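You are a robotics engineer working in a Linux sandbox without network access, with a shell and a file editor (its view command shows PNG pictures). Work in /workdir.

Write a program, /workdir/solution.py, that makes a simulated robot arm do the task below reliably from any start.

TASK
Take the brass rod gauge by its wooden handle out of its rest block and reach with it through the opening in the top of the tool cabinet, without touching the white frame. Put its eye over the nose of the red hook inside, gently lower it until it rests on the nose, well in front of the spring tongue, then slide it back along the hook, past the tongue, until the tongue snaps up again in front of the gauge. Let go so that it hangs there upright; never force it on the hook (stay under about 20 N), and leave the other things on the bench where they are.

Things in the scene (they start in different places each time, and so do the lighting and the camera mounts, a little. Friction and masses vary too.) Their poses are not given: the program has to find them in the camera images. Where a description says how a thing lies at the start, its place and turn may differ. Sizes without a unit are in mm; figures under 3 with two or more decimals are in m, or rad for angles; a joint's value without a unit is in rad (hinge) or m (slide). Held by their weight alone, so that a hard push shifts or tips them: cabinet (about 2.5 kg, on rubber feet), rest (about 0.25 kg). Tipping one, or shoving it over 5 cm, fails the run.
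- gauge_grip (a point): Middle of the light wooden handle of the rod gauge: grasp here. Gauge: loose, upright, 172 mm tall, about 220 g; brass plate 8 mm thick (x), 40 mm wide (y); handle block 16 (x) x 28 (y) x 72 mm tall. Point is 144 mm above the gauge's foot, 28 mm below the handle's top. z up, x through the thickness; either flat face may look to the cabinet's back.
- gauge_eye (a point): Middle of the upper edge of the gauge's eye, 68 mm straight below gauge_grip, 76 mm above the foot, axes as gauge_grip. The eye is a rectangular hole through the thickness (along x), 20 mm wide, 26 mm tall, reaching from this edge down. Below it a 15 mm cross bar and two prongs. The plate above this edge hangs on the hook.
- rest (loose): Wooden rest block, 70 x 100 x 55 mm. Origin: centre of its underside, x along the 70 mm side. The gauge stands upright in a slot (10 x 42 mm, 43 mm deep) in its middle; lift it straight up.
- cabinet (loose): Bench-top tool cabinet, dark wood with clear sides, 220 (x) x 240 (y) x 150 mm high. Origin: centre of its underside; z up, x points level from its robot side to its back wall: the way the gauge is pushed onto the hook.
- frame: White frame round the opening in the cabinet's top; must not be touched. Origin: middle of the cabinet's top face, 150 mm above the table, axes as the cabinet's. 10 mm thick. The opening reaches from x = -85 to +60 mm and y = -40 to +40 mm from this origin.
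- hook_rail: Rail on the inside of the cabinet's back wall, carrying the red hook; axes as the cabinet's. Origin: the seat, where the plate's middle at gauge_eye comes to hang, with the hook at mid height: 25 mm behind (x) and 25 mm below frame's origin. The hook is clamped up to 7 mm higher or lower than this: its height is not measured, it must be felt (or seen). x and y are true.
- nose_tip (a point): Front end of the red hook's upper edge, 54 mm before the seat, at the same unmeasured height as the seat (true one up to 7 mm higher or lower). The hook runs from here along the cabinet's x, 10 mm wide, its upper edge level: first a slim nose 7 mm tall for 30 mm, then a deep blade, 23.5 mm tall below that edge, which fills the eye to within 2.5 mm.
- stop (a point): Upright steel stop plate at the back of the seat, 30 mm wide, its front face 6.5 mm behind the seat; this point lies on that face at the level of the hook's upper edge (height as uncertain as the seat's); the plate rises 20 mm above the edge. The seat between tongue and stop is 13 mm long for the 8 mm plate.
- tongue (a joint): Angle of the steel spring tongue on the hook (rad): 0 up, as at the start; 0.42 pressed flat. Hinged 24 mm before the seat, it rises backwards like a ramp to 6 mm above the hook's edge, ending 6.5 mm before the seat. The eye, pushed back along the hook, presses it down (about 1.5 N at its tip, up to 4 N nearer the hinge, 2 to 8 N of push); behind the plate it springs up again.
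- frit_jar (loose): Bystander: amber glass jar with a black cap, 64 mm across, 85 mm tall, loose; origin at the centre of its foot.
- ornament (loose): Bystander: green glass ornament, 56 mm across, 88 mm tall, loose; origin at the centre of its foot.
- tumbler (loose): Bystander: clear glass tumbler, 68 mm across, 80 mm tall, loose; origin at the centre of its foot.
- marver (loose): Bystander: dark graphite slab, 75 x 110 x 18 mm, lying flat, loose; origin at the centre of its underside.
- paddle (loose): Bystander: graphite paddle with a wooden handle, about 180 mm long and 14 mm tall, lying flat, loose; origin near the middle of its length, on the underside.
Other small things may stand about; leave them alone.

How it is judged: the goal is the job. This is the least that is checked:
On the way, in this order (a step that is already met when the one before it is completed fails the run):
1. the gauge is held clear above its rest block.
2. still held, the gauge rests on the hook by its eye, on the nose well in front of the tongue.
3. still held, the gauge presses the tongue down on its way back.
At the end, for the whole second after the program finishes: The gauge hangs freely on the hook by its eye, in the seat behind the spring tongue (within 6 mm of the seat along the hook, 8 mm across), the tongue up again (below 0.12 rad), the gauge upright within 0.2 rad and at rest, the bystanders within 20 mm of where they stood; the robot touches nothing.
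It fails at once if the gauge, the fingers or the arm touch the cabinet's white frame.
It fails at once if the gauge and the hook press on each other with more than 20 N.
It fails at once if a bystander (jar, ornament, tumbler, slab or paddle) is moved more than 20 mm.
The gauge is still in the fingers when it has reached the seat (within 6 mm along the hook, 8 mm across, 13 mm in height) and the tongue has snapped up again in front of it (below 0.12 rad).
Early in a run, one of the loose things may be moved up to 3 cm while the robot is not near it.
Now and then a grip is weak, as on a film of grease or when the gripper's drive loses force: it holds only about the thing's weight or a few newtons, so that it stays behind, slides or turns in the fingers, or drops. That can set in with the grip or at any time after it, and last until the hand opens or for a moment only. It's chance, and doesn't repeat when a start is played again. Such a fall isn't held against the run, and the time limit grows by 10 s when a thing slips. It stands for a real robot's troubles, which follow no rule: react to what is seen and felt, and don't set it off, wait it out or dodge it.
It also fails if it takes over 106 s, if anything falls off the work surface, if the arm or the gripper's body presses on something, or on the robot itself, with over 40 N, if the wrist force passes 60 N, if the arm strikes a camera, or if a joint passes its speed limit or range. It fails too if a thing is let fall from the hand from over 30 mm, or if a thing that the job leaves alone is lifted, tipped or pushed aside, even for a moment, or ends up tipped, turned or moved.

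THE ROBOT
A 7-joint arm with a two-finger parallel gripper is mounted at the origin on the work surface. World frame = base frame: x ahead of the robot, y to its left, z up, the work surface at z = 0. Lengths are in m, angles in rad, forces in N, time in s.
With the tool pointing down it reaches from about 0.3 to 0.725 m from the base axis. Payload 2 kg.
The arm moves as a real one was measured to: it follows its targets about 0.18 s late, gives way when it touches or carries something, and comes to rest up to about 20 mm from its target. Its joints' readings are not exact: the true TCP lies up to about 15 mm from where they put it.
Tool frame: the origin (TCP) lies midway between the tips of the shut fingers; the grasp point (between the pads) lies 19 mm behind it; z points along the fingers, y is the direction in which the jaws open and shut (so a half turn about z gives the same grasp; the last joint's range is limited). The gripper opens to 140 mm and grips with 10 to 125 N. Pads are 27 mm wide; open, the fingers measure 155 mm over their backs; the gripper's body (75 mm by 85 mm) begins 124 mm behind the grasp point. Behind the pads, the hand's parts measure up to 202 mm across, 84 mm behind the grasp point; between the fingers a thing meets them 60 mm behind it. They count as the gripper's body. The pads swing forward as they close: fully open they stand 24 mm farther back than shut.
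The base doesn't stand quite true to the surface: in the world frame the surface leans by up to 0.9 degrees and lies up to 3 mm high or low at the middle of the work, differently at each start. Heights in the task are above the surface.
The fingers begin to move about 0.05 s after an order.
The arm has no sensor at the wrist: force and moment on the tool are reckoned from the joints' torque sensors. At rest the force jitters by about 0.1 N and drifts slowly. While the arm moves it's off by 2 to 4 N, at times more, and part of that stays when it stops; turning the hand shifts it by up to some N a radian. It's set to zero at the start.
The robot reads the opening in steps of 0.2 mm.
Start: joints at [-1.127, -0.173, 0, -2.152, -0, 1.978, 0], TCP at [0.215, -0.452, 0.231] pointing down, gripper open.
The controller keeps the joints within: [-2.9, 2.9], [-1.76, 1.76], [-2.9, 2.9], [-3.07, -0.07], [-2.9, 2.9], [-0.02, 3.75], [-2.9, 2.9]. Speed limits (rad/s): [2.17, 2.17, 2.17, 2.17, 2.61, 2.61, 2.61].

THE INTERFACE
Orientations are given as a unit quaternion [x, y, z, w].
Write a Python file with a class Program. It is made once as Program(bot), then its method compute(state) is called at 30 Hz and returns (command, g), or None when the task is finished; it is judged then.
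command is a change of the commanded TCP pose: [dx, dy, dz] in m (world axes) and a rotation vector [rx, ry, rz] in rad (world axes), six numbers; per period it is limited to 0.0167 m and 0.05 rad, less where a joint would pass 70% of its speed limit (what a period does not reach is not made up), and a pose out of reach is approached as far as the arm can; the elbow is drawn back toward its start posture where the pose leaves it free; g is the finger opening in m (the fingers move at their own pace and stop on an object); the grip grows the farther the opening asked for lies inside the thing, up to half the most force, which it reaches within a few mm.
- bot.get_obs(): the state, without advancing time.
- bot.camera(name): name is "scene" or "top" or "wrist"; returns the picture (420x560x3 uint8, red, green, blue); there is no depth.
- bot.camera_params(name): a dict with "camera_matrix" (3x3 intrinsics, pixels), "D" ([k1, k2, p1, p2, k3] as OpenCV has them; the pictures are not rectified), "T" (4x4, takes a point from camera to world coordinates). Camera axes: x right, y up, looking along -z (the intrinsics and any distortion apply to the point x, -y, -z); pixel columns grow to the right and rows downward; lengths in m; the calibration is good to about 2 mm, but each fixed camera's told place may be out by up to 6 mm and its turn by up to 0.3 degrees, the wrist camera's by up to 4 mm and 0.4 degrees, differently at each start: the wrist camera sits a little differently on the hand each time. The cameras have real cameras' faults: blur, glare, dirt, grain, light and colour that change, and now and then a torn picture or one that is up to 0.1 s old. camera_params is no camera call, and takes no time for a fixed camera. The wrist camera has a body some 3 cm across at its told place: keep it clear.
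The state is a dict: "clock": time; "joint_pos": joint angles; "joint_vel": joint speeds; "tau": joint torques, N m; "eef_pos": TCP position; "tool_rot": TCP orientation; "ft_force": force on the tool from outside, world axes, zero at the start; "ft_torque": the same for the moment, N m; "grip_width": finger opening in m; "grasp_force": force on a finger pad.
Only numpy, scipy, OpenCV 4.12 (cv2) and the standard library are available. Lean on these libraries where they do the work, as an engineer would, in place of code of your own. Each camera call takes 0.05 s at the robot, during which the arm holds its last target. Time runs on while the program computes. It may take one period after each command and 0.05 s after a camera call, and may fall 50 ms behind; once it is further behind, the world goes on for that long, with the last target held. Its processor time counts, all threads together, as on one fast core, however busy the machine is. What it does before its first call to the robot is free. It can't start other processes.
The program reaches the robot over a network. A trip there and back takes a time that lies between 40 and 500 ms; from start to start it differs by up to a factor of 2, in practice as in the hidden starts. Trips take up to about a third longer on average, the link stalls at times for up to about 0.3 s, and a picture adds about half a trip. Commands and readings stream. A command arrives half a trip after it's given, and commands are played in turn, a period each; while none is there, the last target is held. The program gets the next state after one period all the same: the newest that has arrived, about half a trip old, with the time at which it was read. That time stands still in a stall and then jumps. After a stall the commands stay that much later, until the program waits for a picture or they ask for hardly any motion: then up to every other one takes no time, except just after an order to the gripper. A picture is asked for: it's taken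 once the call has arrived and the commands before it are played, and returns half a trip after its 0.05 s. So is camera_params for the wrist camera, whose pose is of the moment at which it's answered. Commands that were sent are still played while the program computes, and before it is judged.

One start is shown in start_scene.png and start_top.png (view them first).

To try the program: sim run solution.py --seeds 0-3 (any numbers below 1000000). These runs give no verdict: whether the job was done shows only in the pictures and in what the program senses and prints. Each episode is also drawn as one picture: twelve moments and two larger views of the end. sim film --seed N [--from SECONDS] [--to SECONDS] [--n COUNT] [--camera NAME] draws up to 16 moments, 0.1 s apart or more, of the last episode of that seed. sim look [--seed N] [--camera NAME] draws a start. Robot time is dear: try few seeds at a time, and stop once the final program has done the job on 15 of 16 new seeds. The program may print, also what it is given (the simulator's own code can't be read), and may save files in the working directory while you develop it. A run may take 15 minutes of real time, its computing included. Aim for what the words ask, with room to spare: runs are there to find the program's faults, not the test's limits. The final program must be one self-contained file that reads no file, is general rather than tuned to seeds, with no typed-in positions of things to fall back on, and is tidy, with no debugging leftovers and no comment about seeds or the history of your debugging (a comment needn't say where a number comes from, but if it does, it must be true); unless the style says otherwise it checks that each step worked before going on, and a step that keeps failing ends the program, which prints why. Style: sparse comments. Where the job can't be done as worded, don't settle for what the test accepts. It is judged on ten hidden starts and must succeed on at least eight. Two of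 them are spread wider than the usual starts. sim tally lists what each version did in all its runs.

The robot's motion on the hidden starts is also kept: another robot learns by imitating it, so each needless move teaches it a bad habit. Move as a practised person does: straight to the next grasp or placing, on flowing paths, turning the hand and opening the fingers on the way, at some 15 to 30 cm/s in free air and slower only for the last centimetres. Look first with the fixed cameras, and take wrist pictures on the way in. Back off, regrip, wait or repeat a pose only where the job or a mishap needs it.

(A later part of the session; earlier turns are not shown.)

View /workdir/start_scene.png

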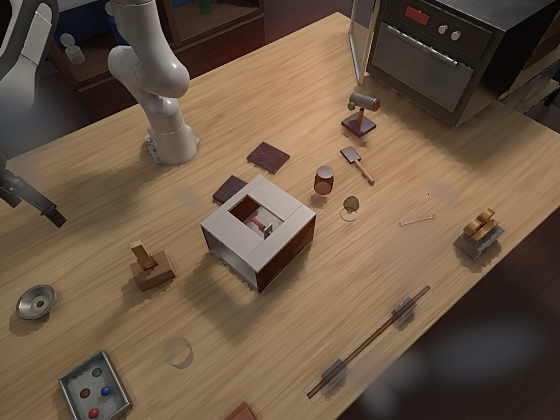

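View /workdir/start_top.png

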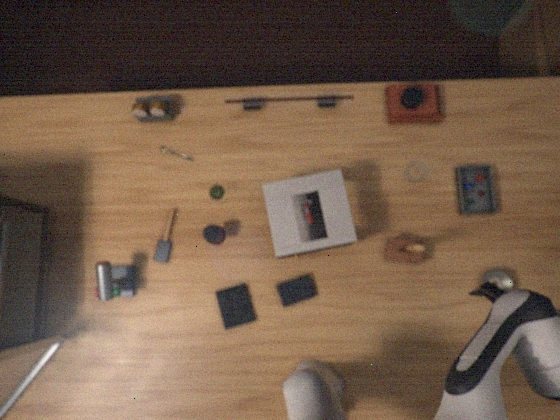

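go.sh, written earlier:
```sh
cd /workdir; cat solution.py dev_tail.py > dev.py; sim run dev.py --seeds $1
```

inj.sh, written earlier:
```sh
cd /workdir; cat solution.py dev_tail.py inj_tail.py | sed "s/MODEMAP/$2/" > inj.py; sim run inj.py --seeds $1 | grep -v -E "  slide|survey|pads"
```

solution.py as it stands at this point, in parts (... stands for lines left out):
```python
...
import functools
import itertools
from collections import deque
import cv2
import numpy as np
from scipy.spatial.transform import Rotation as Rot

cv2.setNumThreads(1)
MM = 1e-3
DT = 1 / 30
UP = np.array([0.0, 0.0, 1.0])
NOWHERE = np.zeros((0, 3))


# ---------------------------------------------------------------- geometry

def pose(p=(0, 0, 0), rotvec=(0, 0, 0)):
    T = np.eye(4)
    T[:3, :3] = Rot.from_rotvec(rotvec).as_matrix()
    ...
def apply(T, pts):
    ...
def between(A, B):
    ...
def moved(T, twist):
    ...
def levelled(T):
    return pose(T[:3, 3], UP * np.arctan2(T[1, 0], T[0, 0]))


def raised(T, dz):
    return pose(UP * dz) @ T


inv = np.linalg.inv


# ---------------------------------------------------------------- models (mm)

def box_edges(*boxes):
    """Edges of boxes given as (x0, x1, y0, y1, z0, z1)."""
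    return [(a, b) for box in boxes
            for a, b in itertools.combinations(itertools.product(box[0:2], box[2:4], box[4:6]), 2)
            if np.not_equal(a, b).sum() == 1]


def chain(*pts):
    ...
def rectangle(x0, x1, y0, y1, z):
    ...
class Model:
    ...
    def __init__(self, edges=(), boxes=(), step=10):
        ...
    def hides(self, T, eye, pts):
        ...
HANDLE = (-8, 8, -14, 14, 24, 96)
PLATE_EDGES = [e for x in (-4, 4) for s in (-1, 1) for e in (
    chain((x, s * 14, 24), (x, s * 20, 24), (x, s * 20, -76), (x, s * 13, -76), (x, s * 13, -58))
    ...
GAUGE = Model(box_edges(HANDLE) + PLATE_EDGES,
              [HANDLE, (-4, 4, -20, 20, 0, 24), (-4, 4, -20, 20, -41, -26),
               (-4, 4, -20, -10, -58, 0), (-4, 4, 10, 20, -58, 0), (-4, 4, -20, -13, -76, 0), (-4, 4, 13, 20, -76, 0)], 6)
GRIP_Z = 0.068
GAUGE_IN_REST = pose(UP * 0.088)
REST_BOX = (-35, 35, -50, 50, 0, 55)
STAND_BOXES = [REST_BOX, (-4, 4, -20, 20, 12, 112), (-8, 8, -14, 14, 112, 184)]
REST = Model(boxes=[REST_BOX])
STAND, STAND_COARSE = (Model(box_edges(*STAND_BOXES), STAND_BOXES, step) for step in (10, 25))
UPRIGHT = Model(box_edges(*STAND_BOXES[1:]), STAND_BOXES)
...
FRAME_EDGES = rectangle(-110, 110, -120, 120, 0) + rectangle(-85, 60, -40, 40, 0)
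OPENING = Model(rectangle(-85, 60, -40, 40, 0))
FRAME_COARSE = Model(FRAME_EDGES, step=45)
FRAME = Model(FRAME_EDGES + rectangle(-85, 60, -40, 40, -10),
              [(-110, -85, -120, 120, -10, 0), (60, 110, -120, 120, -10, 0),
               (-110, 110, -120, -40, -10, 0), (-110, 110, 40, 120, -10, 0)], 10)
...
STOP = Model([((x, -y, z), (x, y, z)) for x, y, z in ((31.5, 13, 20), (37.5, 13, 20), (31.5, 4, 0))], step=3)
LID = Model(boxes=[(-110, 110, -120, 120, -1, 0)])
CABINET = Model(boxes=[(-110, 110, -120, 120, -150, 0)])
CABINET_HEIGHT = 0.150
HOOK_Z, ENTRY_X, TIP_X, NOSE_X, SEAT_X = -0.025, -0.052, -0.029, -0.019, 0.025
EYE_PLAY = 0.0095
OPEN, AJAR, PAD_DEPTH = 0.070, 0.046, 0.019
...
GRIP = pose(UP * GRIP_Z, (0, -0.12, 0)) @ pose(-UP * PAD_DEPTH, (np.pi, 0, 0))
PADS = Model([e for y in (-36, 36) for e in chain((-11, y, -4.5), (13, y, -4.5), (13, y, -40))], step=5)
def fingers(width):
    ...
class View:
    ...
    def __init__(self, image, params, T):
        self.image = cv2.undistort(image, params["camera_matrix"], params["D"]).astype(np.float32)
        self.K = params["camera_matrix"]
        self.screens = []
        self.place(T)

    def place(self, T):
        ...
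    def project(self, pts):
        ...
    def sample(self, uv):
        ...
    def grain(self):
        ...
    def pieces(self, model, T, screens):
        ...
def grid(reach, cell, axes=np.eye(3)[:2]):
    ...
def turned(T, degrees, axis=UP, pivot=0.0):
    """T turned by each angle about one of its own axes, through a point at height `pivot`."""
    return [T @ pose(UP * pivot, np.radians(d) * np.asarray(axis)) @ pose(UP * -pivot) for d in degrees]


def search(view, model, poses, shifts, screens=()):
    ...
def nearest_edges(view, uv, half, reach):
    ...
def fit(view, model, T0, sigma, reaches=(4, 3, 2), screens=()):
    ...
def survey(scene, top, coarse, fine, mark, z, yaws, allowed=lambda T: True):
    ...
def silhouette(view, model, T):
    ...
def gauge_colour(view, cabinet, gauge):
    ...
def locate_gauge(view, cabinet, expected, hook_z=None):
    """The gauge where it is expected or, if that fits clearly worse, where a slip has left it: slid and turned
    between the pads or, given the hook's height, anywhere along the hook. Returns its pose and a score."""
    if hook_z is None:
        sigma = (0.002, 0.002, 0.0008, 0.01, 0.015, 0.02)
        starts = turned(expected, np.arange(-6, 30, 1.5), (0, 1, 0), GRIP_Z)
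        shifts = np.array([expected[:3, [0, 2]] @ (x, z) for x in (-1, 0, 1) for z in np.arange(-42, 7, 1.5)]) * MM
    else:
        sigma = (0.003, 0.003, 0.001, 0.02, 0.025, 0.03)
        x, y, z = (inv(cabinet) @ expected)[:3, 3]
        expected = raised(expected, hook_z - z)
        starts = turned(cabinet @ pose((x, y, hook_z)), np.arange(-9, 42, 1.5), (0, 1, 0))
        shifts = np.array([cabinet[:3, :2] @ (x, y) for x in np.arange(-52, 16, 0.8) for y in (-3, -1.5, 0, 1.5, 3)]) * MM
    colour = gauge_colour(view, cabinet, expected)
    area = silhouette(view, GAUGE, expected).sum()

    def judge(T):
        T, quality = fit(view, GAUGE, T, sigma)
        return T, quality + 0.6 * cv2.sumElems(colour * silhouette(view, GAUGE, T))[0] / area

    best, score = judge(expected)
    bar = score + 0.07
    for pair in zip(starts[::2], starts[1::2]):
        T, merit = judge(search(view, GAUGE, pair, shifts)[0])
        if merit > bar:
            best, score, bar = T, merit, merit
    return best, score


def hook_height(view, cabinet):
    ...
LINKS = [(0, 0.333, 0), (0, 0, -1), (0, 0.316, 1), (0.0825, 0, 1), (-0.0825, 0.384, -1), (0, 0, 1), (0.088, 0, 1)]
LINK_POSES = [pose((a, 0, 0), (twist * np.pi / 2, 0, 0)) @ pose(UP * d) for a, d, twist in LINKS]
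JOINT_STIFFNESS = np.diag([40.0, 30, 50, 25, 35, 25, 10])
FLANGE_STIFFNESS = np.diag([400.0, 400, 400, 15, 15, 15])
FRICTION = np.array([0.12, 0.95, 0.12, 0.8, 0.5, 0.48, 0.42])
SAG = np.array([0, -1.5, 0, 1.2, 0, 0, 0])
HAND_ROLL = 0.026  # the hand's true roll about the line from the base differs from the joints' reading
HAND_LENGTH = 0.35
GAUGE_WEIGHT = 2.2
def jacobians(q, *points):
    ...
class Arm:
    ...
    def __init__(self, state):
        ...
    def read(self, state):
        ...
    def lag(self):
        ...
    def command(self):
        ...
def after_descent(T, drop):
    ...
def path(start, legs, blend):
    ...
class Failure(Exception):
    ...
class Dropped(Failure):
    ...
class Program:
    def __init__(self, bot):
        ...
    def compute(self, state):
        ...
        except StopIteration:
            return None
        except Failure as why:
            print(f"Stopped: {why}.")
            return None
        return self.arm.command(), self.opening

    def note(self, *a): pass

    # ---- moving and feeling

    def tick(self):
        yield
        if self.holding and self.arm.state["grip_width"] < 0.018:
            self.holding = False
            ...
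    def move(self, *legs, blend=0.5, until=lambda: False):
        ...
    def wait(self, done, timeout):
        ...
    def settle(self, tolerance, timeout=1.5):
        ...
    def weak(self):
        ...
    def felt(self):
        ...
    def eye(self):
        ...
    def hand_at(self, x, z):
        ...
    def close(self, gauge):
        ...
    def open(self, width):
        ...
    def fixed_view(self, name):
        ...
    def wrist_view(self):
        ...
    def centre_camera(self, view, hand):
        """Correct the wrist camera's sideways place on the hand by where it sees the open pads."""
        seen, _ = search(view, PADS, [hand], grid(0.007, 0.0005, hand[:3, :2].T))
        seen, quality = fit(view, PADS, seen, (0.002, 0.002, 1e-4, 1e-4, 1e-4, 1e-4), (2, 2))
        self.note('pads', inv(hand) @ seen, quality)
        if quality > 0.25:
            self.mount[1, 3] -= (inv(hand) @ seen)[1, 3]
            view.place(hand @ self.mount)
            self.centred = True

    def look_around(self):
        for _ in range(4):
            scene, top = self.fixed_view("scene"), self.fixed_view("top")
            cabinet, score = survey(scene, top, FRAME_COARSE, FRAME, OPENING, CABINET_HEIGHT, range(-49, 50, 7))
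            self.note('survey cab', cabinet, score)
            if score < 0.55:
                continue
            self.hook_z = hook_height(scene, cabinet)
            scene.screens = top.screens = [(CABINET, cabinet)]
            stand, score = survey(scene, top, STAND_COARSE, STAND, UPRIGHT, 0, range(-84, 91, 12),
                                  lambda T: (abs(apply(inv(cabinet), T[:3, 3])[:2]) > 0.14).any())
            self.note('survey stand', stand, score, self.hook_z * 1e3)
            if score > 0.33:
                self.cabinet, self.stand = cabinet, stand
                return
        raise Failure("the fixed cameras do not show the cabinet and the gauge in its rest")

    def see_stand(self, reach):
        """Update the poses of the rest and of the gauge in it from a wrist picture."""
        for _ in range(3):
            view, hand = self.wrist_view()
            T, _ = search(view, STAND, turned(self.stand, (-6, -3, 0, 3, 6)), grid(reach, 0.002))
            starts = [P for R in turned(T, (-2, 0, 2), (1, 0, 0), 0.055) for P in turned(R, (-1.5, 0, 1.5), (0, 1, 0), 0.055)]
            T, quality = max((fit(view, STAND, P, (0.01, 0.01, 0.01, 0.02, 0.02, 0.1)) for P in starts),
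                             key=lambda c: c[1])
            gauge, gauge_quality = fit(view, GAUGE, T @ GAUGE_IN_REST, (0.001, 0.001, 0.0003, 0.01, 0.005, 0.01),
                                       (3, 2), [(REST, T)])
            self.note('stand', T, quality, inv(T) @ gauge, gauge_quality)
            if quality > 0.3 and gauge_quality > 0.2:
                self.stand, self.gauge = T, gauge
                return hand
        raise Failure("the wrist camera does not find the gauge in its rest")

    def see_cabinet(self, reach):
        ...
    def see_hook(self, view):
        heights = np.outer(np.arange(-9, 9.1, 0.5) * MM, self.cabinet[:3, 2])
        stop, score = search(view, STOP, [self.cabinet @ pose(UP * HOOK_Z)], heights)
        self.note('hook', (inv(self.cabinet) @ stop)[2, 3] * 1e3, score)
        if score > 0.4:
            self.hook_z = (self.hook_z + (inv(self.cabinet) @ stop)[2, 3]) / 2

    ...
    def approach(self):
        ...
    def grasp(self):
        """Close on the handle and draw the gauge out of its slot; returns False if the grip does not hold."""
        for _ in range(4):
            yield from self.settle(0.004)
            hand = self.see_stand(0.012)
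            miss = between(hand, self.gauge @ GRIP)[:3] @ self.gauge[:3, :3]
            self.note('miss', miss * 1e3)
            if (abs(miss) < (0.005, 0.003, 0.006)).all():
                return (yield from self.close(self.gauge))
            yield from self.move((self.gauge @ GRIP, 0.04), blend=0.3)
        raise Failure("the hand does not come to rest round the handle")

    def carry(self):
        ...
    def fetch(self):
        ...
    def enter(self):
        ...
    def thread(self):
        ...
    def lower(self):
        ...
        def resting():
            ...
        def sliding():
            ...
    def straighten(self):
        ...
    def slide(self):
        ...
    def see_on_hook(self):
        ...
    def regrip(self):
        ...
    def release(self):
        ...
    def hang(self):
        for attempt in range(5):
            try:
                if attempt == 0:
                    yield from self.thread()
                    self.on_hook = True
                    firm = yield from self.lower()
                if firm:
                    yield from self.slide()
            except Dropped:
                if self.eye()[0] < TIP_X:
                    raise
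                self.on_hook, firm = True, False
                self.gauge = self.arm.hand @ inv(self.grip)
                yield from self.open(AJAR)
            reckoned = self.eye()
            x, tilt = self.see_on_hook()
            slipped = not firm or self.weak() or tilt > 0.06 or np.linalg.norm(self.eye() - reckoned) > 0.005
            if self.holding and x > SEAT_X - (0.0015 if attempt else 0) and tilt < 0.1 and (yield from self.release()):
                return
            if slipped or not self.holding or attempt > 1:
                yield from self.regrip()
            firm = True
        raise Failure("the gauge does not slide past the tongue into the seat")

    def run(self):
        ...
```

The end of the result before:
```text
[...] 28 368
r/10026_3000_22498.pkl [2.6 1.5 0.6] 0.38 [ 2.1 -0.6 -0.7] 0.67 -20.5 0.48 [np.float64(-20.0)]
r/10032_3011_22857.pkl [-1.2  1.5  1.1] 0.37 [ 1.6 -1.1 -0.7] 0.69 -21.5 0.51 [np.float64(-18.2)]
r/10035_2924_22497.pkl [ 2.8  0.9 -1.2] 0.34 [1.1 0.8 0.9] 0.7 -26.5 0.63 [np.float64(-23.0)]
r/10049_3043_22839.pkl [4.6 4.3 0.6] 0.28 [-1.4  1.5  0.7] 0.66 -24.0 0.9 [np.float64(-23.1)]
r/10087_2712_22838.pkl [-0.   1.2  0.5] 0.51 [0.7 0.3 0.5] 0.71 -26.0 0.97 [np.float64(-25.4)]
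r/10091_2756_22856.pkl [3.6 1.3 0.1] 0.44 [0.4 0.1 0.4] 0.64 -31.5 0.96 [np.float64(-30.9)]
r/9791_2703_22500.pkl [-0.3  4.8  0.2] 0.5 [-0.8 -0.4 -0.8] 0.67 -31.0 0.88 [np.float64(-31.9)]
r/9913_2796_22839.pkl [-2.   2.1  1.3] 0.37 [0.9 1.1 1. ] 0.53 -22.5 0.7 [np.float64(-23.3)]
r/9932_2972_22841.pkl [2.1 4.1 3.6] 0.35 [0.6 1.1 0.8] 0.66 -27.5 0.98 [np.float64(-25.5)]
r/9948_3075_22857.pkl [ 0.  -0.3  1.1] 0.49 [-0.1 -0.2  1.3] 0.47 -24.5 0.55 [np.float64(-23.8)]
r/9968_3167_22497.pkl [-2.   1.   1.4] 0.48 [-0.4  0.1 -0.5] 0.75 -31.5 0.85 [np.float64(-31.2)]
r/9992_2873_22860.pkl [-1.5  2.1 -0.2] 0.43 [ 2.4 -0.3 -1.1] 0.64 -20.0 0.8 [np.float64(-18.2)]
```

```bash
cd /workdir; python - <<'E'
import re
s=open('solution.py').read()
def rep(a,b):
    global s
    assert a in s,a
    s=s.replace(a,b)
rep('''        for _ in range(4):
            scene, top''','''        for enough in (0.3, 0.25, 0.2, 0.2):
            scene, top''')
rep("if score < 0.55:","if score < 0.5:")
rep("            if score > 0.33:","            if score > enough:")
rep('''            T, _ = search(view, STAND, turned(self.stand, (-6, -3, 0, 3, 6)), grid(reach, 0.002))
            starts = [P for R in turned(T, (-2, 0, 2), (1, 0, 0), 0.055) for P in turned(R, (-1.5, 0, 1.5), (0, 1, 0), 0.055)]
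''','''            starts = [T for P in turned(self.stand, (-6, -3, 0, 3, 6)) for T in turned(P, (-1.5, 0, 1.5), X, 0.055)]
            T, _ = search(view, STAND, starts, grid(reach, 0.002))
            starts = [T for P in turned(T, (-1.5, 0, 1.5), X, 0.055) for T in turned(P, (-1.5, 0, 1.5), Y, 0.055)]
''')
rep("UP = np.array([0.0, 0.0, 1.0])","X, Y, UP = np.eye(3)")
rep("(0, 1, 0), GRIP_Z)","Y, GRIP_Z)");rep("1.5), (0, 1, 0))","1.5), Y)");rep("np.asarray(axis)","axis")
rep("if score > 0.4:\n            self.hook_z","if score > 0.45:\n            self.hook_z")
rep("# ---------------------------------------------------------------- models (mm)","# ---------------------------------------------------------------- models (edges and boxes in mm)")
rep('''"""Close on the handle and draw the gauge out of its slot; returns False if the grip does not hold."""''','''"""Check that the pads are round the handle and close them; returns whether the grip is firm."""''')
rep("NOWHERE = np.zeros((0, 3))","NOWHERE = np.zeros((0, 3))\ninv = np.linalg.inv");rep("\n\ninv = np.linalg.inv\n\n\n#","\n\n#")
rep('''        self.K = params["camera_matrix"]
''','''        self.K = params["camera_matrix"]
''')
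rep('''        shifts = np.array([expected[:3, [0, 2]] @ (x, z) for x in (-1, 0, 1) for z in np.arange(-42, 7, 1.5)]) * MM''','''        shifts = [expected[:3, :3] @ (dx, 0, dz) for dx in (-1, 0, 1) for dz in np.arange(-42, 7, 1.5)]''')
rep('''        shifts = np.array([cabinet[:3, :2] @ (x, y) for x in np.arange(-52, 16, 0.8) for y in (-3, -1.5, 0, 1.5, 3)]) * MM
''','''        shifts = [cabinet[:3, :3] @ (dx, dy, 0) for dx in np.arange(-52, 16, 0.8) for dy in (-3, -1.5, 0, 1.5, 3)]
    shifts = np.array(shifts) * MM
''')
rep('''            if self.holding and x > SEAT_X - (0.0015 if attempt else 0) and tilt < 0.1 and (yield from self.release()):
''','''            past_tongue = x > SEAT_X - (0.0015 if attempt else 0)  # a second push has surely reached the stop
            if self.holding and past_tongue and tilt < 0.1 and (yield from self.release()):
''')
open('sol_notes.py','w').write(s)
E
cat > strip.py <<'E'
s=open('sol_notes.py').read().replace("    def note(self, *a): pass\n\n","")
open('solution.py','w').write(''.join(l for l in s.splitlines(True) if 'self.note(' not in l))
E
python strip.py; sed -i 's/cat solution.py/cat sol_notes.py/' go.sh inj.sh; awk 'length>120{print FILENAME": "FNR}' solution.py; sed -n '1,150p;340,800p' solution.py
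```

```text
solution.py: 97
solution.py: 342
solution.py: 610
"""Hang the rod gauge on the hook inside the tool cabinet.

Things are found by fitting edge models to the pictures: roughly with the fixed cameras, finely with
the wrist camera. The job is a generator that sets a reference pose for the hand once per period.
"""
import functools
import itertools
from collections import deque

import cv2
import numpy as np
from scipy.spatial.transform import Rotation as Rot

cv2.setNumThreads(1)
MM = 1e-3
DT = 1 / 30
X, Y, UP = np.eye(3)
NOWHERE = np.zeros((0, 3))
inv = np.linalg.inv


# ---------------------------------------------------------------- geometry

def pose(p=(0, 0, 0), rotvec=(0, 0, 0)):
    T = np.eye(4)
    T[:3, :3] = Rot.from_rotvec(rotvec).as_matrix()
    T[:3, 3] = p
    return T


def apply(T, pts):
    return np.asarray(pts) @ T[:3, :3].T + T[:3, 3]


def between(A, B):
    """Shift and turn, in world axes, that lead from pose A to pose B."""
    return np.r_[B[:3, 3] - A[:3, 3], Rot.from_matrix(B[:3, :3] @ A[:3, :3].T).as_rotvec()]


def moved(T, twist):
    return pose(T[:3, 3] + twist[:3], twist[3:]) @ pose(-T[:3, 3]) @ T


def levelled(T):
    return pose(T[:3, 3], UP * np.arctan2(T[1, 0], T[0, 0]))


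def raised(T, dz):
    return pose(UP * dz) @ T


# ---------------------------------------------------------------- models (edges and boxes in mm)

def box_edges(*boxes):
    """Edges of boxes given as (x0, x1, y0, y1, z0, z1)."""
    return [(a, b) for box in boxes
            for a, b in itertools.combinations(itertools.product(box[0:2], box[2:4], box[4:6]), 2)
            if np.not_equal(a, b).sum() == 1]


def chain(*pts):
    return list(zip(pts, pts[1:]))


def rectangle(x0, x1, y0, y1, z):
    return chain((x0, y0, z), (x1, y0, z), (x1, y1, z), (x0, y1, z), (x0, y0, z))


class Model:
    """Straight edges cut into short pieces, and the solid boxes that can hide edges."""

    def __init__(self, edges=(), boxes=(), step=10):
        pts, halves = [], []
        for a, b in np.array(edges, float):
            n = max(1, round(np.linalg.norm(b - a) / step))
            pts += [a + (b - a) * (i + 0.5) / n for i in range(n)]
            halves += [(b - a) / n / 2] * n
        self.pts, self.halves = np.array(pts) * MM, np.array(halves) * MM
        self.boxes = np.sort(np.array(boxes, float).reshape(-1, 3, 2)) * MM

    def hides(self, T, eye, pts):
        eye = (eye - T[:3, 3]) @ T[:3, :3]
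        ray = ((pts - T[:3, 3]) @ T[:3, :3] - eye + 1e-9)[:, None]
        t0 = (self.boxes[:, :, 0] + 0.1 * MM - eye) / ray
        t1 = (self.boxes[:, :, 1] - 0.1 * MM - eye) / ray
        enter, leave = np.minimum(t0, t1).max(2), np.maximum(t0, t1).min(2)
        return ((enter < leave) & (enter < 1) & (leave > 0)).any(1)


# The gauge's origin is the middle of the eye's upper edge.
HANDLE = (-8, 8, -14, 14, 24, 96)
PLATE_EDGES = [e for x in (-4, 4) for s in (-1, 1) for e in (
    chain((x, s * 14, 24), (x, s * 20, 24), (x, s * 20, -76), (x, s * 13, -76), (x, s * 13, -58))
    + chain((x, 0, 0), (x, s * 10, 0), (x, s * 10, -26), (x, 0, -26)) + chain((x, 0, -41), (x, s * 7, -41)))]
GAUGE = Model(box_edges(HANDLE) + PLATE_EDGES,
              [HANDLE, (-4, 4, -20, 20, 0, 24), (-4, 4, -20, 20, -41, -26),
               (-4, 4, -20, -10, -58, 0), (-4, 4, 10, 20, -58, 0), (-4, 4, -20, -13, -76, 0), (-4, 4, 13, 20, -76, 0)], 6)
GRIP_Z = 0.068
GAUGE_IN_REST = pose(UP * 0.088)
REST_BOX = (-35, 35, -50, 50, 0, 55)
STAND_BOXES = [REST_BOX, (-4, 4, -20, 20, 12, 112), (-8, 8, -14, 14, 112, 184)]
REST = Model(boxes=[REST_BOX])
STAND, STAND_COARSE = (Model(box_edges(*STAND_BOXES), STAND_BOXES, step) for step in (10, 25))
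UPRIGHT = Model(box_edges(*STAND_BOXES[1:]), STAND_BOXES)

# The cabinet's origin is the middle of its top face.
FRAME_EDGES = rectangle(-110, 110, -120, 120, 0) + rectangle(-85, 60, -40, 40, 0)
OPENING = Model(rectangle(-85, 60, -40, 40, 0))
FRAME_COARSE = Model(FRAME_EDGES, step=45)
FRAME = Model(FRAME_EDGES + rectangle(-85, 60, -40, 40, -10),
              [(-110, -85, -120, 120, -10, 0), (60, 110, -120, 120, -10, 0),
               (-110, 110, -120, -40, -10, 0), (-110, 110, 40, 120, -10, 0)], 10)
# The stop plate's top and the line where the hook meets it, with the hook's upper edge at height 0.
STOP = Model([((x, -y, z), (x, y, z)) for x, y, z in ((31.5, 13, 20), (37.5, 13, 20), (31.5, 4, 0))], step=3)
LID = Model(boxes=[(-110, 110, -120, 120, -1, 0)])
CABINET = Model(boxes=[(-110, 110, -120, 120, -150, 0)])
CABINET_HEIGHT = 0.150
HOOK_Z, ENTRY_X, TIP_X, NOSE_X, SEAT_X = -0.025, -0.052, -0.029, -0.019, 0.025
EYE_PLAY = 0.0095

OPEN, AJAR, PAD_DEPTH = 0.070, 0.046, 0.019
# The hand leans a little towards the base: it reaches farther and its camera sees more of the eye.
GRIP = pose(UP * GRIP_Z, (0, -0.12, 0)) @ pose(-UP * PAD_DEPTH, (np.pi, 0, 0))
PADS = Model([e for y in (-36, 36) for e in chain((-11, y, -4.5), (13, y, -4.5), (13, y, -40))], step=5)


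def fingers(width):
    y = width / MM / 2
    return Model(boxes=[(-38, 38, -45, 45, -215, -176)] + [box for s in (-1, 1) for box in (
        (-14, 14, s * (y + 1.5), s * (y + 11), -70, 0), (-20, 20, s * (y + 2), s * (y + 25), -140, -58),
        (-20, 20, s * min(y - 2, 22), s * (y + 25), -180, -105),
        (-16, 16, s * (y + 20), s * (y + 55), -150, -72))])


# ---------------------------------------------------------------- vision

class View:
    """An undistorted picture, its camera, and the things known to stand in the way."""

    def __init__(self, image, params, T):
        self.image = cv2.undistort(image, params["camera_matrix"], params["D"]).astype(np.float32)
        self.K = params["camera_matrix"]
        self.screens = []
        self.place(T)

    def place(self, T):
        self.eye = T[:3, 3]
        self.P = self.K @ np.diag([1.0, -1, -1]) @ inv(T)[:3]

    def project(self, pts):

class Arm:
    """Makes the soft, sticky arm follow `ref`: joint friction and `force` are fed forward, what remains is integrated."""

    def __init__(self, state):
        self.read(state)
        self.ref = self.aim = self.sent = self.hand
        self.trail = deque([self.ref], 21)
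        self.bias, self.lean, self.load = np.zeros(6), np.zeros(7), np.zeros(7)
        self.force = np.zeros(3)
        self.yielding = NOWHERE  # directions left to the contact
        self.clock = state["clock"]

    def read(self, state):
        self.state = state
        self.hand = pose(state["eef_pos"], Rot.from_quat(state["tool_rot"]).as_rotvec())
        self.J, self.J_flange, self.J_eye = jacobians(
            state["joint_pos"], *apply(self.hand, np.outer((0, -0.244, 0.049), UP)))
        self.velocity = self.J @ state["joint_vel"]
        self.speed = np.linalg.norm(self.velocity[:3])

    def lag(self):
        """How far the hand is from the reference, allowing for the link's and the arm's delay."""
        due = list(self.trail)[:-9] or [self.trail[0]]
        return between(self.hand, min(due, key=lambda T: np.linalg.norm(T[:3, 3] - self.hand[:3, 3])))

    def command(self):
        if self.state["clock"] > self.clock:
            error = self.lag()
            error[:3] -= self.yielding @ error[:3] @ self.yielding
            slack, limit = np.repeat((0.4 * MM, 0.003), 3), np.repeat((0.02, 0.06), 3)
            gain = 1.3 / (1 + (self.speed / 0.08) ** 2)
            self.bias = np.clip(self.bias + gain * DT * (error - np.clip(error, -slack, slack)), -limit, limit)
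        self.clock = self.state["clock"]
        self.trail.append(self.ref)
        aim = moved(self.ref, self.bias)
        self.lean = np.clip(self.lean + np.linalg.pinv(self.J) @ between(self.aim, aim) / 0.003, -1, 1)
        self.aim = aim
        self.load += 0.25 * (SAG + self.J_eye[:3].T @ self.force - self.load)
        stiffness = JOINT_STIFFNESS + self.J_flange.T @ FLANGE_STIFFNESS @ self.J_flange
        give = self.J @ np.linalg.solve(stiffness, FRICTION * self.lean + self.load)
        step = between(self.sent, moved(aim, give))
        step /= max(1.0, np.linalg.norm(step[:3]) / 0.014, np.linalg.norm(step[3:]) / 0.04)
        self.sent = moved(self.sent, step)
        return step


def after_descent(T, drop):
    """Where a thing seen from the wrist will seem to be once the hand has come down by `drop`."""
    return pose(drop * HAND_ROLL * np.cross(UP, T[:3, 3]) / np.hypot(*T[:2, 3])) @ T


def path(start, legs, blend):
    """Poses, one per period, along straight legs (pose, speed), with corners and ends rounded over `blend` s."""
    knots = np.array([np.zeros(6)] + [between(start, T) for T, _ in legs])
    spans = [max(np.linalg.norm(d[:3]) / speed, HAND_LENGTH * np.linalg.norm(d[3:]) / speed, DT)
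             for d, (_, speed) in zip(np.diff(knots, axis=0), legs)]
    times = np.r_[0, np.cumsum(spans)]
    window = np.sin(np.linspace(0, np.pi, round(blend / DT) + 2)[1:-1])
    ticks = np.arange(2 - len(window), np.ceil(times[-1] / DT) + len(window)) * DT
    track = [np.convolve(np.interp(ticks, times, k), window / window.sum(), "valid") for k in knots.T]
    return [moved(start, twist) for twist in np.transpose(track)]


# ---------------------------------------------------------------- the job

class Failure(Exception):
    pass


class Dropped(Failure):
    pass


class Program:
    def __init__(self, bot):
        self.bot = bot
        self.arm = Arm(bot.get_obs())
        self.wrist = bot.camera_params("wrist")
        self.mount = inv(self.arm.hand) @ self.wrist["T"]
        self.centred = self.holding = self.on_hook = False
        self.opening = OPEN
        self.cabinet = self.stand = self.gauge = self.hook_z = None
        self.grip = GRIP  # the hand's pose in the gauge's axes
        self.job = self.run()

    def compute(self, state):
        self.arm.read(state)
        try:
            next(self.job)
        except StopIteration:
            return None
        except Failure as why:
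            print(f"Stopped: {why}.")
            return None
        return self.arm.command(), self.opening

    # ---- moving and feeling

    def tick(self):
        yield
        if self.holding and self.arm.state["grip_width"] < 0.018:
            self.holding = False
            raise Dropped("the gauge slipped out of the fingers and fell where it cannot be taken up again")

    def move(self, *legs, blend=0.5, until=lambda: False):
        """Follow the legs; returns True if `until` cut the move short."""
        for T in path(self.arm.ref, legs, blend):
            self.arm.ref = T
            yield from self.tick()
            if until():
                return True
        return False

    def wait(self, done, timeout):
        for _ in range(round(timeout / DT)):
            if done():
                return True
            yield from self.tick()
        return done()

    def settle(self, tolerance, timeout=1.5):
        arm = self.arm
        yield from self.wait(
            lambda: arm.speed < 0.012 and np.linalg.norm((arm.ref - arm.hand)[:3, 3]) < tolerance, timeout)

    def weak(self):
        return self.arm.state["grasp_force"] < 35

    def felt(self):
        return self.arm.state["ft_force"] @ self.cabinet[:3, :3]

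    def eye(self):
        """Where the held gauge's eye is in the cabinet."""
        return (inv(self.cabinet) @ self.arm.hand @ inv(self.grip))[:3, 3]

    def hand_at(self, x, z):
        """The hand's pose that puts the eye, upright, at (x, 0, z) in the cabinet."""
        return self.cabinet @ pose((x, 0, z)) @ self.grip

    def close(self, gauge):
        self.opening = 0.0
        yield from self.wait(lambda: self.arm.state["grip_width"] < 0.030, 2.0)
        yield from self.wait(lambda: not self.weak(), 0.4)
        self.holding = self.arm.state["grip_width"] > 0.022 and not self.weak()
        self.grip = inv(gauge) @ self.arm.hand
        self.grip[1, 3] = 0.0  # the pads centre the handle
        return self.holding

    def open(self, width):
        self.holding, self.opening = False, width
        self.arm.force = np.zeros(3)
        if not (yield from self.wait(lambda: self.arm.state["grip_width"] > width - 0.004, 2.0)):
            raise Failure("the fingers do not open")

    # ---- seeing

    def fixed_view(self, name):
        params = self.bot.camera_params(name)
        return View(self.bot.camera(name), params, params["T"])

    def wrist_view(self):
        """A wrist picture and the hand's pose when it was taken."""
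        image = self.bot.camera("wrist")
        self.arm.read(self.bot.get_obs())
        hand = moved(self.arm.hand, -0.06 * self.arm.velocity)
        view = View(image, self.wrist, hand @ self.mount)
        if not self.centred and abs(self.arm.state["grip_width"] - OPEN) < 0.002:
            self.centre_camera(view, hand)
        view.screens = [(fingers(self.arm.state["grip_width"]), hand)]
        return view, hand

    def centre_camera(self, view, hand):
        """Correct the wrist camera's sideways place on the hand by where it sees the open pads."""
        seen, _ = search(view, PADS, [hand], grid(0.007, 0.0005, hand[:3, :2].T))
        seen, quality = fit(view, PADS, seen, (0.002, 0.002, 1e-4, 1e-4, 1e-4, 1e-4), (2, 2))
        if quality > 0.25:
            self.mount[1, 3] -= (inv(hand) @ seen)[1, 3]
            view.place(hand @ self.mount)
            self.centred = True

    def look_around(self):
        for enough in (0.3, 0.25, 0.2, 0.2):
            scene, top = self.fixed_view("scene"), self.fixed_view("top")
            cabinet, score = survey(scene, top, FRAME_COARSE, FRAME, OPENING, CABINET_HEIGHT, range(-49, 50, 7))
            if score < 0.5:
                continue
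            self.hook_z = hook_height(scene, cabinet)
            scene.screens = top.screens = [(CABINET, cabinet)]
            stand, score = survey(scene, top, STAND_COARSE, STAND, UPRIGHT, 0, range(-84, 91, 12),
                                  lambda T: (abs(apply(inv(cabinet), T[:3, 3])[:2]) > 0.14).any())
            if score > enough:
                self.cabinet, self.stand = cabinet, stand
                return
        raise Failure("the fixed cameras do not show the cabinet and the gauge in its rest")

    def see_stand(self, reach):
        """Update the poses of the rest and of the gauge in it from a wrist picture."""
        for _ in range(3):
            view, hand = self.wrist_view()
            starts = [T for P in turned(self.stand, (-6, -3, 0, 3, 6)) for T in turned(P, (-1.5, 0, 1.5), X, 0.055)]
            T, _ = search(view, STAND, starts, grid(reach, 0.002))
            starts = [T for P in turned(T, (-1.5, 0, 1.5), X, 0.055) for T in turned(P, (-1.5, 0, 1.5), Y, 0.055)]
            T, quality = max((fit(view, STAND, P, (0.01, 0.01, 0.01, 0.02, 0.02, 0.1)) for P in starts),
                             key=lambda c: c[1])
            gauge, gauge_quality = fit(view, GAUGE, T @ GAUGE_IN_REST, (0.001, 0.001, 0.0003, 0.01, 0.005, 0.01),
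                                       (3, 2), [(REST, T)])
            if quality > 0.3 and gauge_quality > 0.2:
                self.stand, self.gauge = T, gauge
                return hand
        raise Failure("the wrist camera does not find the gauge in its rest")

    def see_cabinet(self, reach):
        """Update the poses of the cabinet and of the gauge from a wrist picture."""
        for _ in range(3):
            view, hand = self.wrist_view()
            expected = hand @ inv(self.grip) if self.holding else self.gauge
            screens = [(GAUGE, expected)]
            T, _ = search(view, FRAME, turned(self.cabinet, (-4, -2, 0, 2, 4)), grid(reach, 0.003), screens)
            T, quality = fit(view, FRAME, T, (0.01, 0.01, 0.01, 0.015, 0.015, 0.1), (8, 6, 4, 3, 2), screens)
            gauge, score = locate_gauge(view, T, expected, self.hook_z if self.on_hook else None)
            if quality > 0.33 and score > (0.45 if self.holding else 0.55):
                self.cabinet, self.gauge = T, gauge
                if self.holding:
                    self.grip = inv(gauge) @ hand
                view.screens.append((GAUGE, gauge))
                return view
        raise Failure("the wrist camera does not find the gauge and the cabinet's frame")

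    def see_hook(self, view):
        heights = np.outer(np.arange(-9, 9.1, 0.5) * MM, self.cabinet[:3, 2])
        stop, score = search(view, STOP, [self.cabinet @ pose(UP * HOOK_Z)], heights)
        if score > 0.45:
            self.hook_z = (self.hook_z + (inv(self.cabinet) @ stop)[2, 3]) / 2

    # ---- steps

    def approach(self):
        """Bring the open fingers down round the handle."""
        self.opening = OPEN
        above = raised(self.stand @ GAUGE_IN_REST @ GRIP, 0.085)
        midway = moved(self.arm.ref, between(self.arm.ref, above) / 2)
        midway[:2, 3] *= max(1.0, 0.35 / np.hypot(*midway[:2, 3]))  # keep off the arm's base
        yield from self.move((midway, 0.28), (above, 0.28), blend=0.8)
        yield from self.settle(0.02)
        self.see_stand(0.06)
        grasp = after_descent(self.gauge, 0.085) @ GRIP
        yield from self.move((raised(grasp, 0.065), 0.16), (raised(grasp, 0.015), 0.16), (grasp, 0.07))

    def grasp(self):
        """Check that the pads are round the handle and close them; returns whether the grip is firm."""
        for _ in range(4):
            yield from self.settle(0.004)
            hand = self.see_stand(0.012)
            miss = between(hand, self.gauge @ GRIP)[:3] @ self.gauge[:3, :3]
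            if (abs(miss) < (0.005, 0.003, 0.006)).all():
                return (yield from self.close(self.gauge))
            yield from self.move((self.gauge @ GRIP, 0.04), blend=0.3)
        raise Failure("the hand does not come to rest round the handle")

    def carry(self):
        """Lift the gauge and take it over the opening; returns False, back at the rest, if the grip fails at once."""
        arm = self.arm
        start = arm.ref
        arm.force = UP * GAUGE_WEIGHT
        over = self.hand_at(ENTRY_X, 0.125)
        way = between(start, over)
        run_up = (np.linalg.norm((self.cabinet - start)[:2, 3]) - 0.22) / np.linalg.norm(way[:2])
        crest = moved(start, way * np.clip(run_up, 0, 0.6))
        crest[2, 3] = over[2, 3]
        if (yield from self.move((raised(start, 0.040), 0.12), (raised(start, 0.105), 0.22), (crest, 0.26), (over, 0.26),
                                 blend=0.7, until=lambda: self.weak() and arm.ref[2, 3] < start[2, 3] + 0.035)):
            arm.force = np.zeros(3)
            yield from self.move((start, 0.08), blend=0.3)
            yield from self.settle(0.006)
            return False
        yield from self.settle(0.02)
        return True

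    def fetch(self):
        surveyed = self.stand
        yield from self.approach()
        # The wrist camera's disagreement with the fixed cameras largely carries over to the cabinet.
        self.cabinet = pose(np.clip((self.stand - surveyed)[:3, 3], -0.015, 0.015)) @ self.cabinet
        for _ in range(4):
            try:
                if (yield from self.grasp()) and (yield from self.carry()):
                    return
                yield from self.open(OPEN)
            except Dropped:
                if np.linalg.norm((self.arm.hand - self.stand)[:2, 3]) > 0.06:
                    raise
                yield from self.open(OPEN)
                yield from self.approach()
        raise Failure("the grip on the gauge keeps failing")

    def enter(self):
        self.see_cabinet(0.081)
        self.cabinet = after_descent(self.cabinet, 0.14)
        z = self.hook_z + EYE_PLAY
        yield from self.move((self.hand_at(ENTRY_X, 0.103), 0.15), (self.hand_at(ENTRY_X, z + 0.02), 0.17),
                             (self.hand_at(ENTRY_X, z), 0.08), blend=0.6)
        yield from self.settle(0.006)
        self.see_hook(self.see_cabinet(0.015))

    def thread(self):
        """Put the eye over the nose; if the nose meets the plate, back off and try at another height."""
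        arm = self.arm
        for offset in (0, 0.006, -0.006, 0.012):
            z = self.hook_z + EYE_PLAY + offset
            legs = [(self.hand_at(ENTRY_X + 0.008, z), 0.04), (self.hand_at(NOSE_X, z), 0.04)]
            if (abs(self.eye()[1:] - (0, z)) > (0.003, 0.006)).any():
                yield from self.move(legs.pop(0), blend=0.3)
                yield from self.settle(0.003, 1.0)
            base = self.felt()
            blocked = yield from self.move(*legs, blend=0.3, until=lambda: base[0] - self.felt()[0] > 7)
            if not blocked:
                yield from self.wait(lambda: self.eye()[0] > NOSE_X - 0.003, 1.0)
            if self.eye()[0] > TIP_X + 0.004:
                return
            yield from self.move((self.hand_at(ENTRY_X, z), 0.05), blend=0.3)
            yield from self.settle(0.005)
            self.see_cabinet(0.009)
        raise Failure("the eye does not go over the nose")

    def lower(self):
        """Let the eye down onto the hook; returns True if the hook was felt to carry it."""
        arm = self.arm
        base = self.felt()
        top = arm.ref[2, 3]
        recent = deque(maxlen=4)

        def resting():
            recent.append((self.felt()[2] - base[2], -arm.velocity[2]))
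            rise, sinking = np.median(recent, axis=0)
            return rise > 8 or (rise > 3 and sinking < 0.004 and arm.ref[2, 3] < top - 0.012)

        def sliding():
            return self.weak() and self.eye()[2] < self.hook_z - 0.002

        arm.yielding = UP[None]
        x = max(NOSE_X, self.eye()[0] - 0.004)
        stopped = yield from self.move((self.hand_at(x, self.hook_z - 0.018), 0.018), blend=0.2,
                                       until=lambda: resting() or sliding())
        if not stopped:
            stopped = yield from self.wait(resting, 0.5)
        touched = stopped and not self.weak()
        if touched:
            self.hook_z = self.eye()[2]
        return touched

    def straighten(self):
        """Turn the gauge upright about its eye; returns whether there was any need."""
        tilted = inv(self.cabinet) @ self.arm.hand @ inv(self.grip)
        if tilted[2, 2] > np.cos(0.06):
            return False
        x = np.clip(tilted[0, 3], NOSE_X, SEAT_X)
        halfway = self.cabinet @ pose((x, 0, self.hook_z), Rot.from_matrix(tilted[:3, :3]).as_rotvec() / 2) @ self.grip
        yield from self.move((halfway, 0.05), (self.hand_at(x, self.hook_z), 0.05), blend=0.7)
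        yield from self.settle(0.004, 1.0)
        return True

    def slide(self):
        """Push the eye back along the hook, bearing lightly on it, until the stop plate halts it."""
        arm = self.arm
        ahead = self.cabinet[:3, 0]
        yield from self.straighten()
        arm.yielding = np.array([UP, ahead])
        base = self.felt()
        x, push = self.eye()[0], 0.0
        track = deque(maxlen=8)
        for n in range(round(6 / DT)):
            x = min(x + 0.026 * DT * min(1, n / 5), SEAT_X + 0.006)
            push = np.clip(push + 0.5 * DT * (arm.lag()[:3] @ ahead) / MM, 0, 8)
            arm.ref, arm.force = self.hand_at(x, self.hook_z), ahead * push - UP
            yield from self.tick()
            track.append(self.eye()[0])
            halted = n > 24 and track[-1] > SEAT_X - 0.001 and track[-1] - track[0] < 0.5 * MM
            if halted or self.weak() or np.linalg.norm(self.felt() - base) > 12:
                break
        arm.force = np.zeros(3)
        yield from self.move((self.hand_at(self.eye()[0], self.hook_z), 0.06), blend=0.15)

    def see_on_hook(self):
        """Look at the gauge on the hook; returns its place along the hook and its tilt."""
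        self.see_cabinet(0.009)
        seen = inv(self.cabinet) @ self.gauge
        if seen[0, 3] < TIP_X + 0.002 or abs(seen[1, 3]) > 0.009:
            raise Failure("the gauge is not on the hook")
        return seen[0, 3], np.arccos(min(1.0, seen[2, 2]))

    def regrip(self):
        """Let the gauge hang on the hook and take it afresh."""
        for _ in range(3):  # let go while tilted, it would topple
            if not (self.holding and (yield from self.straighten())):
                break
            self.see_on_hook()
        self.arm.yielding = NOWHERE
        for _ in range(3):
            if self.opening != AJAR:
                yield from self.open(AJAR)
                self.see_on_hook()
            shift = apply(self.gauge, UP * GRIP_Z) - apply(self.arm.ref, -UP * PAD_DEPTH)
            yield from self.move((pose(shift) @ self.arm.ref, 0.06))
            yield from self.settle(0.003)
            if (yield from self.close(self.gauge)):
                self.arm.yielding = UP[None]
                return
        raise Failure("the grip on the gauge keeps failing")

    def release(self):
        """Let go and rise clear of the handle; returns whether the gauge hangs upright in the seat."""
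        yield from self.open(AJAR)
        self.arm.yielding = NOWHERE
        yield from self.move((raised(self.arm.ref, 0.075), 0.16))
        yield from self.settle(0.02)
        x, tilt = self.see_on_hook()
        return x > SEAT_X - 0.002 and tilt < 0.12

    def hang(self):
        for attempt in range(5):
            try:
                if attempt == 0:
                    yield from self.thread()
                    self.on_hook = True
                    firm = yield from self.lower()
                if firm:
                    yield from self.slide()
            except Dropped:
                if self.eye()[0] < TIP_X:
                    raise
                self.on_hook, firm = True, False
                self.gauge = self.arm.hand @ inv(self.grip)
                yield from self.open(AJAR)
            reckoned = self.eye()
            x, tilt = self.see_on_hook()
            slipped = not firm or self.weak() or tilt > 0.06 or np.linalg.norm(self.eye() - reckoned) > 0.005
            past_tongue = x > SEAT_X - (0.0015 if attempt else 0)  # a second push has surely reached the stop
            if self.holding and past_tongue and tilt < 0.1 and (yield from self.release()):
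                return
            if slipped or not self.holding or attempt > 1:
                yield from self.regrip()
            firm = True
        raise Failure("the gauge does not slide past the tongue into the seat")

    def run(self):
        self.look_around()
        yield from self.fetch()
        yield from self.enter()
        yield from self.hang()
        print("The gauge hangs in the seat.")
```

```bash
cd /workdir; python - <<'E'
s=open('sol_notes.py').read()
def rep(a,b):
    global s
    assert a in s,a
    s=s.replace(a,b)
rep('''(-4, 4, -20, 20, -41, -26),
               (-4, 4, -20, -10, -58, 0), (-4, 4, 10''','''(-4, 4, -20, 20, -41, -26), (-4, 4, -20, -10, -58, 0),
               (-4, 4, 10''')
rep("joint friction and `force` are fed forward, what remains is integrated.","friction and `force` are fed forward, the rest is integrated.")
rep('''        if (yield from self.move((raised(start, 0.040), 0.12), (raised(start, 0.105), 0.22), (crest, 0.26), (over, 0.26),
                                 blend=0.7, until=''','''        legs = (raised(start, 0.040), 0.12), (raised(start, 0.105), 0.22), (crest, 0.26), (over, 0.26)
        if (yield from self.move(*legs, blend=0.7, until=''')
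rep("  # a second push has surely reached the stop","")
rep("EYE_PLAY = 0.0095","EYE_PLAY = 0.0095  # room above and below the nose when it is in the middle of the eye")
rep("GAUGE_IN_REST = pose(UP * 0.088)\n","\n# The stand is the rest block with the gauge in it; its origin is the block's.\nGAUGE_IN_REST = pose(UP * 0.088)\n")
open('sol_notes.py','w').write(s)
E
python strip.py; awk 'length>120{print FNR}' solution.py; grep -n -i -E "note|seed|pickle|open\(" solution.py; sim run solution.py --seeds 500-507
```

```text
491:    def open(self, width):
630:                yield from self.open(OPEN)
634:                yield from self.open(OPEN)
742:                yield from self.open(AJAR)
754:        yield from self.open(AJAR)
775:                yield from self.open(AJAR)
seed 500: ran (20.08 s, 0.92 s of it while the program computed)
  peaks (forces smoothed over 0.04 s; joint_speed as a share of its limit): {'wrist_N': 3.56, 'joint_speed': 0.25}
  printed:
    The gauge hangs in the seat.
seed 501: ran (23.22 s, 0.93 s of it while the program computed)
  peaks (forces smoothed over 0.04 s; joint_speed as a share of its limit): {'wrist_N': 4.67, 'joint_speed': 0.28}
  printed:
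    The gauge hangs in the seat.
seed 502: ran (23.75 s, 1.33 s of it while the program computed)
  peaks (forces smoothed over 0.04 s; joint_speed as a share of its limit): {'wrist_N': 3.27, 'joint_speed': 0.34}
  printed:
    The gauge hangs in the seat.
seed 503: ran (22.39 s, 1.18 s of it while the program computed)
  peaks (forces smoothed over 0.04 s; joint_speed as a share of its limit): {'wrist_N': 3.17, 'joint_speed': 0.31}
  printed:
    Stopped: the wrist camera does not find the gauge and the cabinet's frame.
seed 504: ran (28.6 s, 1.23 s of it while the program computed)
  peaks (forces smoothed over 0.04 s; joint_speed as a share of its limit): {'wrist_N': 3.02, 'joint_speed': 0.21}
  printed:
    The gauge hangs in the seat.
seed 505: ran (22.42 s, 0.94 s of it while the program computed)
  peaks (forces smoothed over 0.04 s; joint_speed as a share of its limit): {'wrist_N': 7.23, 'joint_speed': 0.26}
  printed:
    The gauge hangs in the seat.
seed 506: ran (23.86 s, 0.91 s of it while the program computed)
  peaks (forces smoothed over 0.04 s; joint_speed as a share of its limit): {'wrist_N': 4.91, 'joint_speed': 0.29}
  printed:
    The gauge hangs in the seat.
seed 507: ran (22.22 s, 1.16 s of it while the program computed)
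  peaks (forces smoothed over 0.04 s; joint_speed as a share of its limit): {'wrist_N': 3.23, 'joint_speed': 0.26}
  printed:
    Stopped: the wrist camera does not find the gauge and the cabinet's frame.
seed 500 drawn, picture: /workdir/pics/film_112_500.png
seed 501 drawn, picture: /workdir/pics/film_112_501.png
seed 502 drawn, picture: /workdir/pics/film_112_502.png
seed 503 drawn, picture: /workdir/pics/film_112_503.png
seed 504 drawn, picture: /workdir/pics/film_112_504.png
seed 505 drawn, picture: /workdir/pics/film_112_505.png
seed 506 drawn, picture: /workdir/pics/film_112_506.png
seed 507 drawn, picture: /workdir/pics/film_112_507.png
8 run
```

View /workdir/pics/film_112_503.png

View /workdir/pics/film_112_507.png

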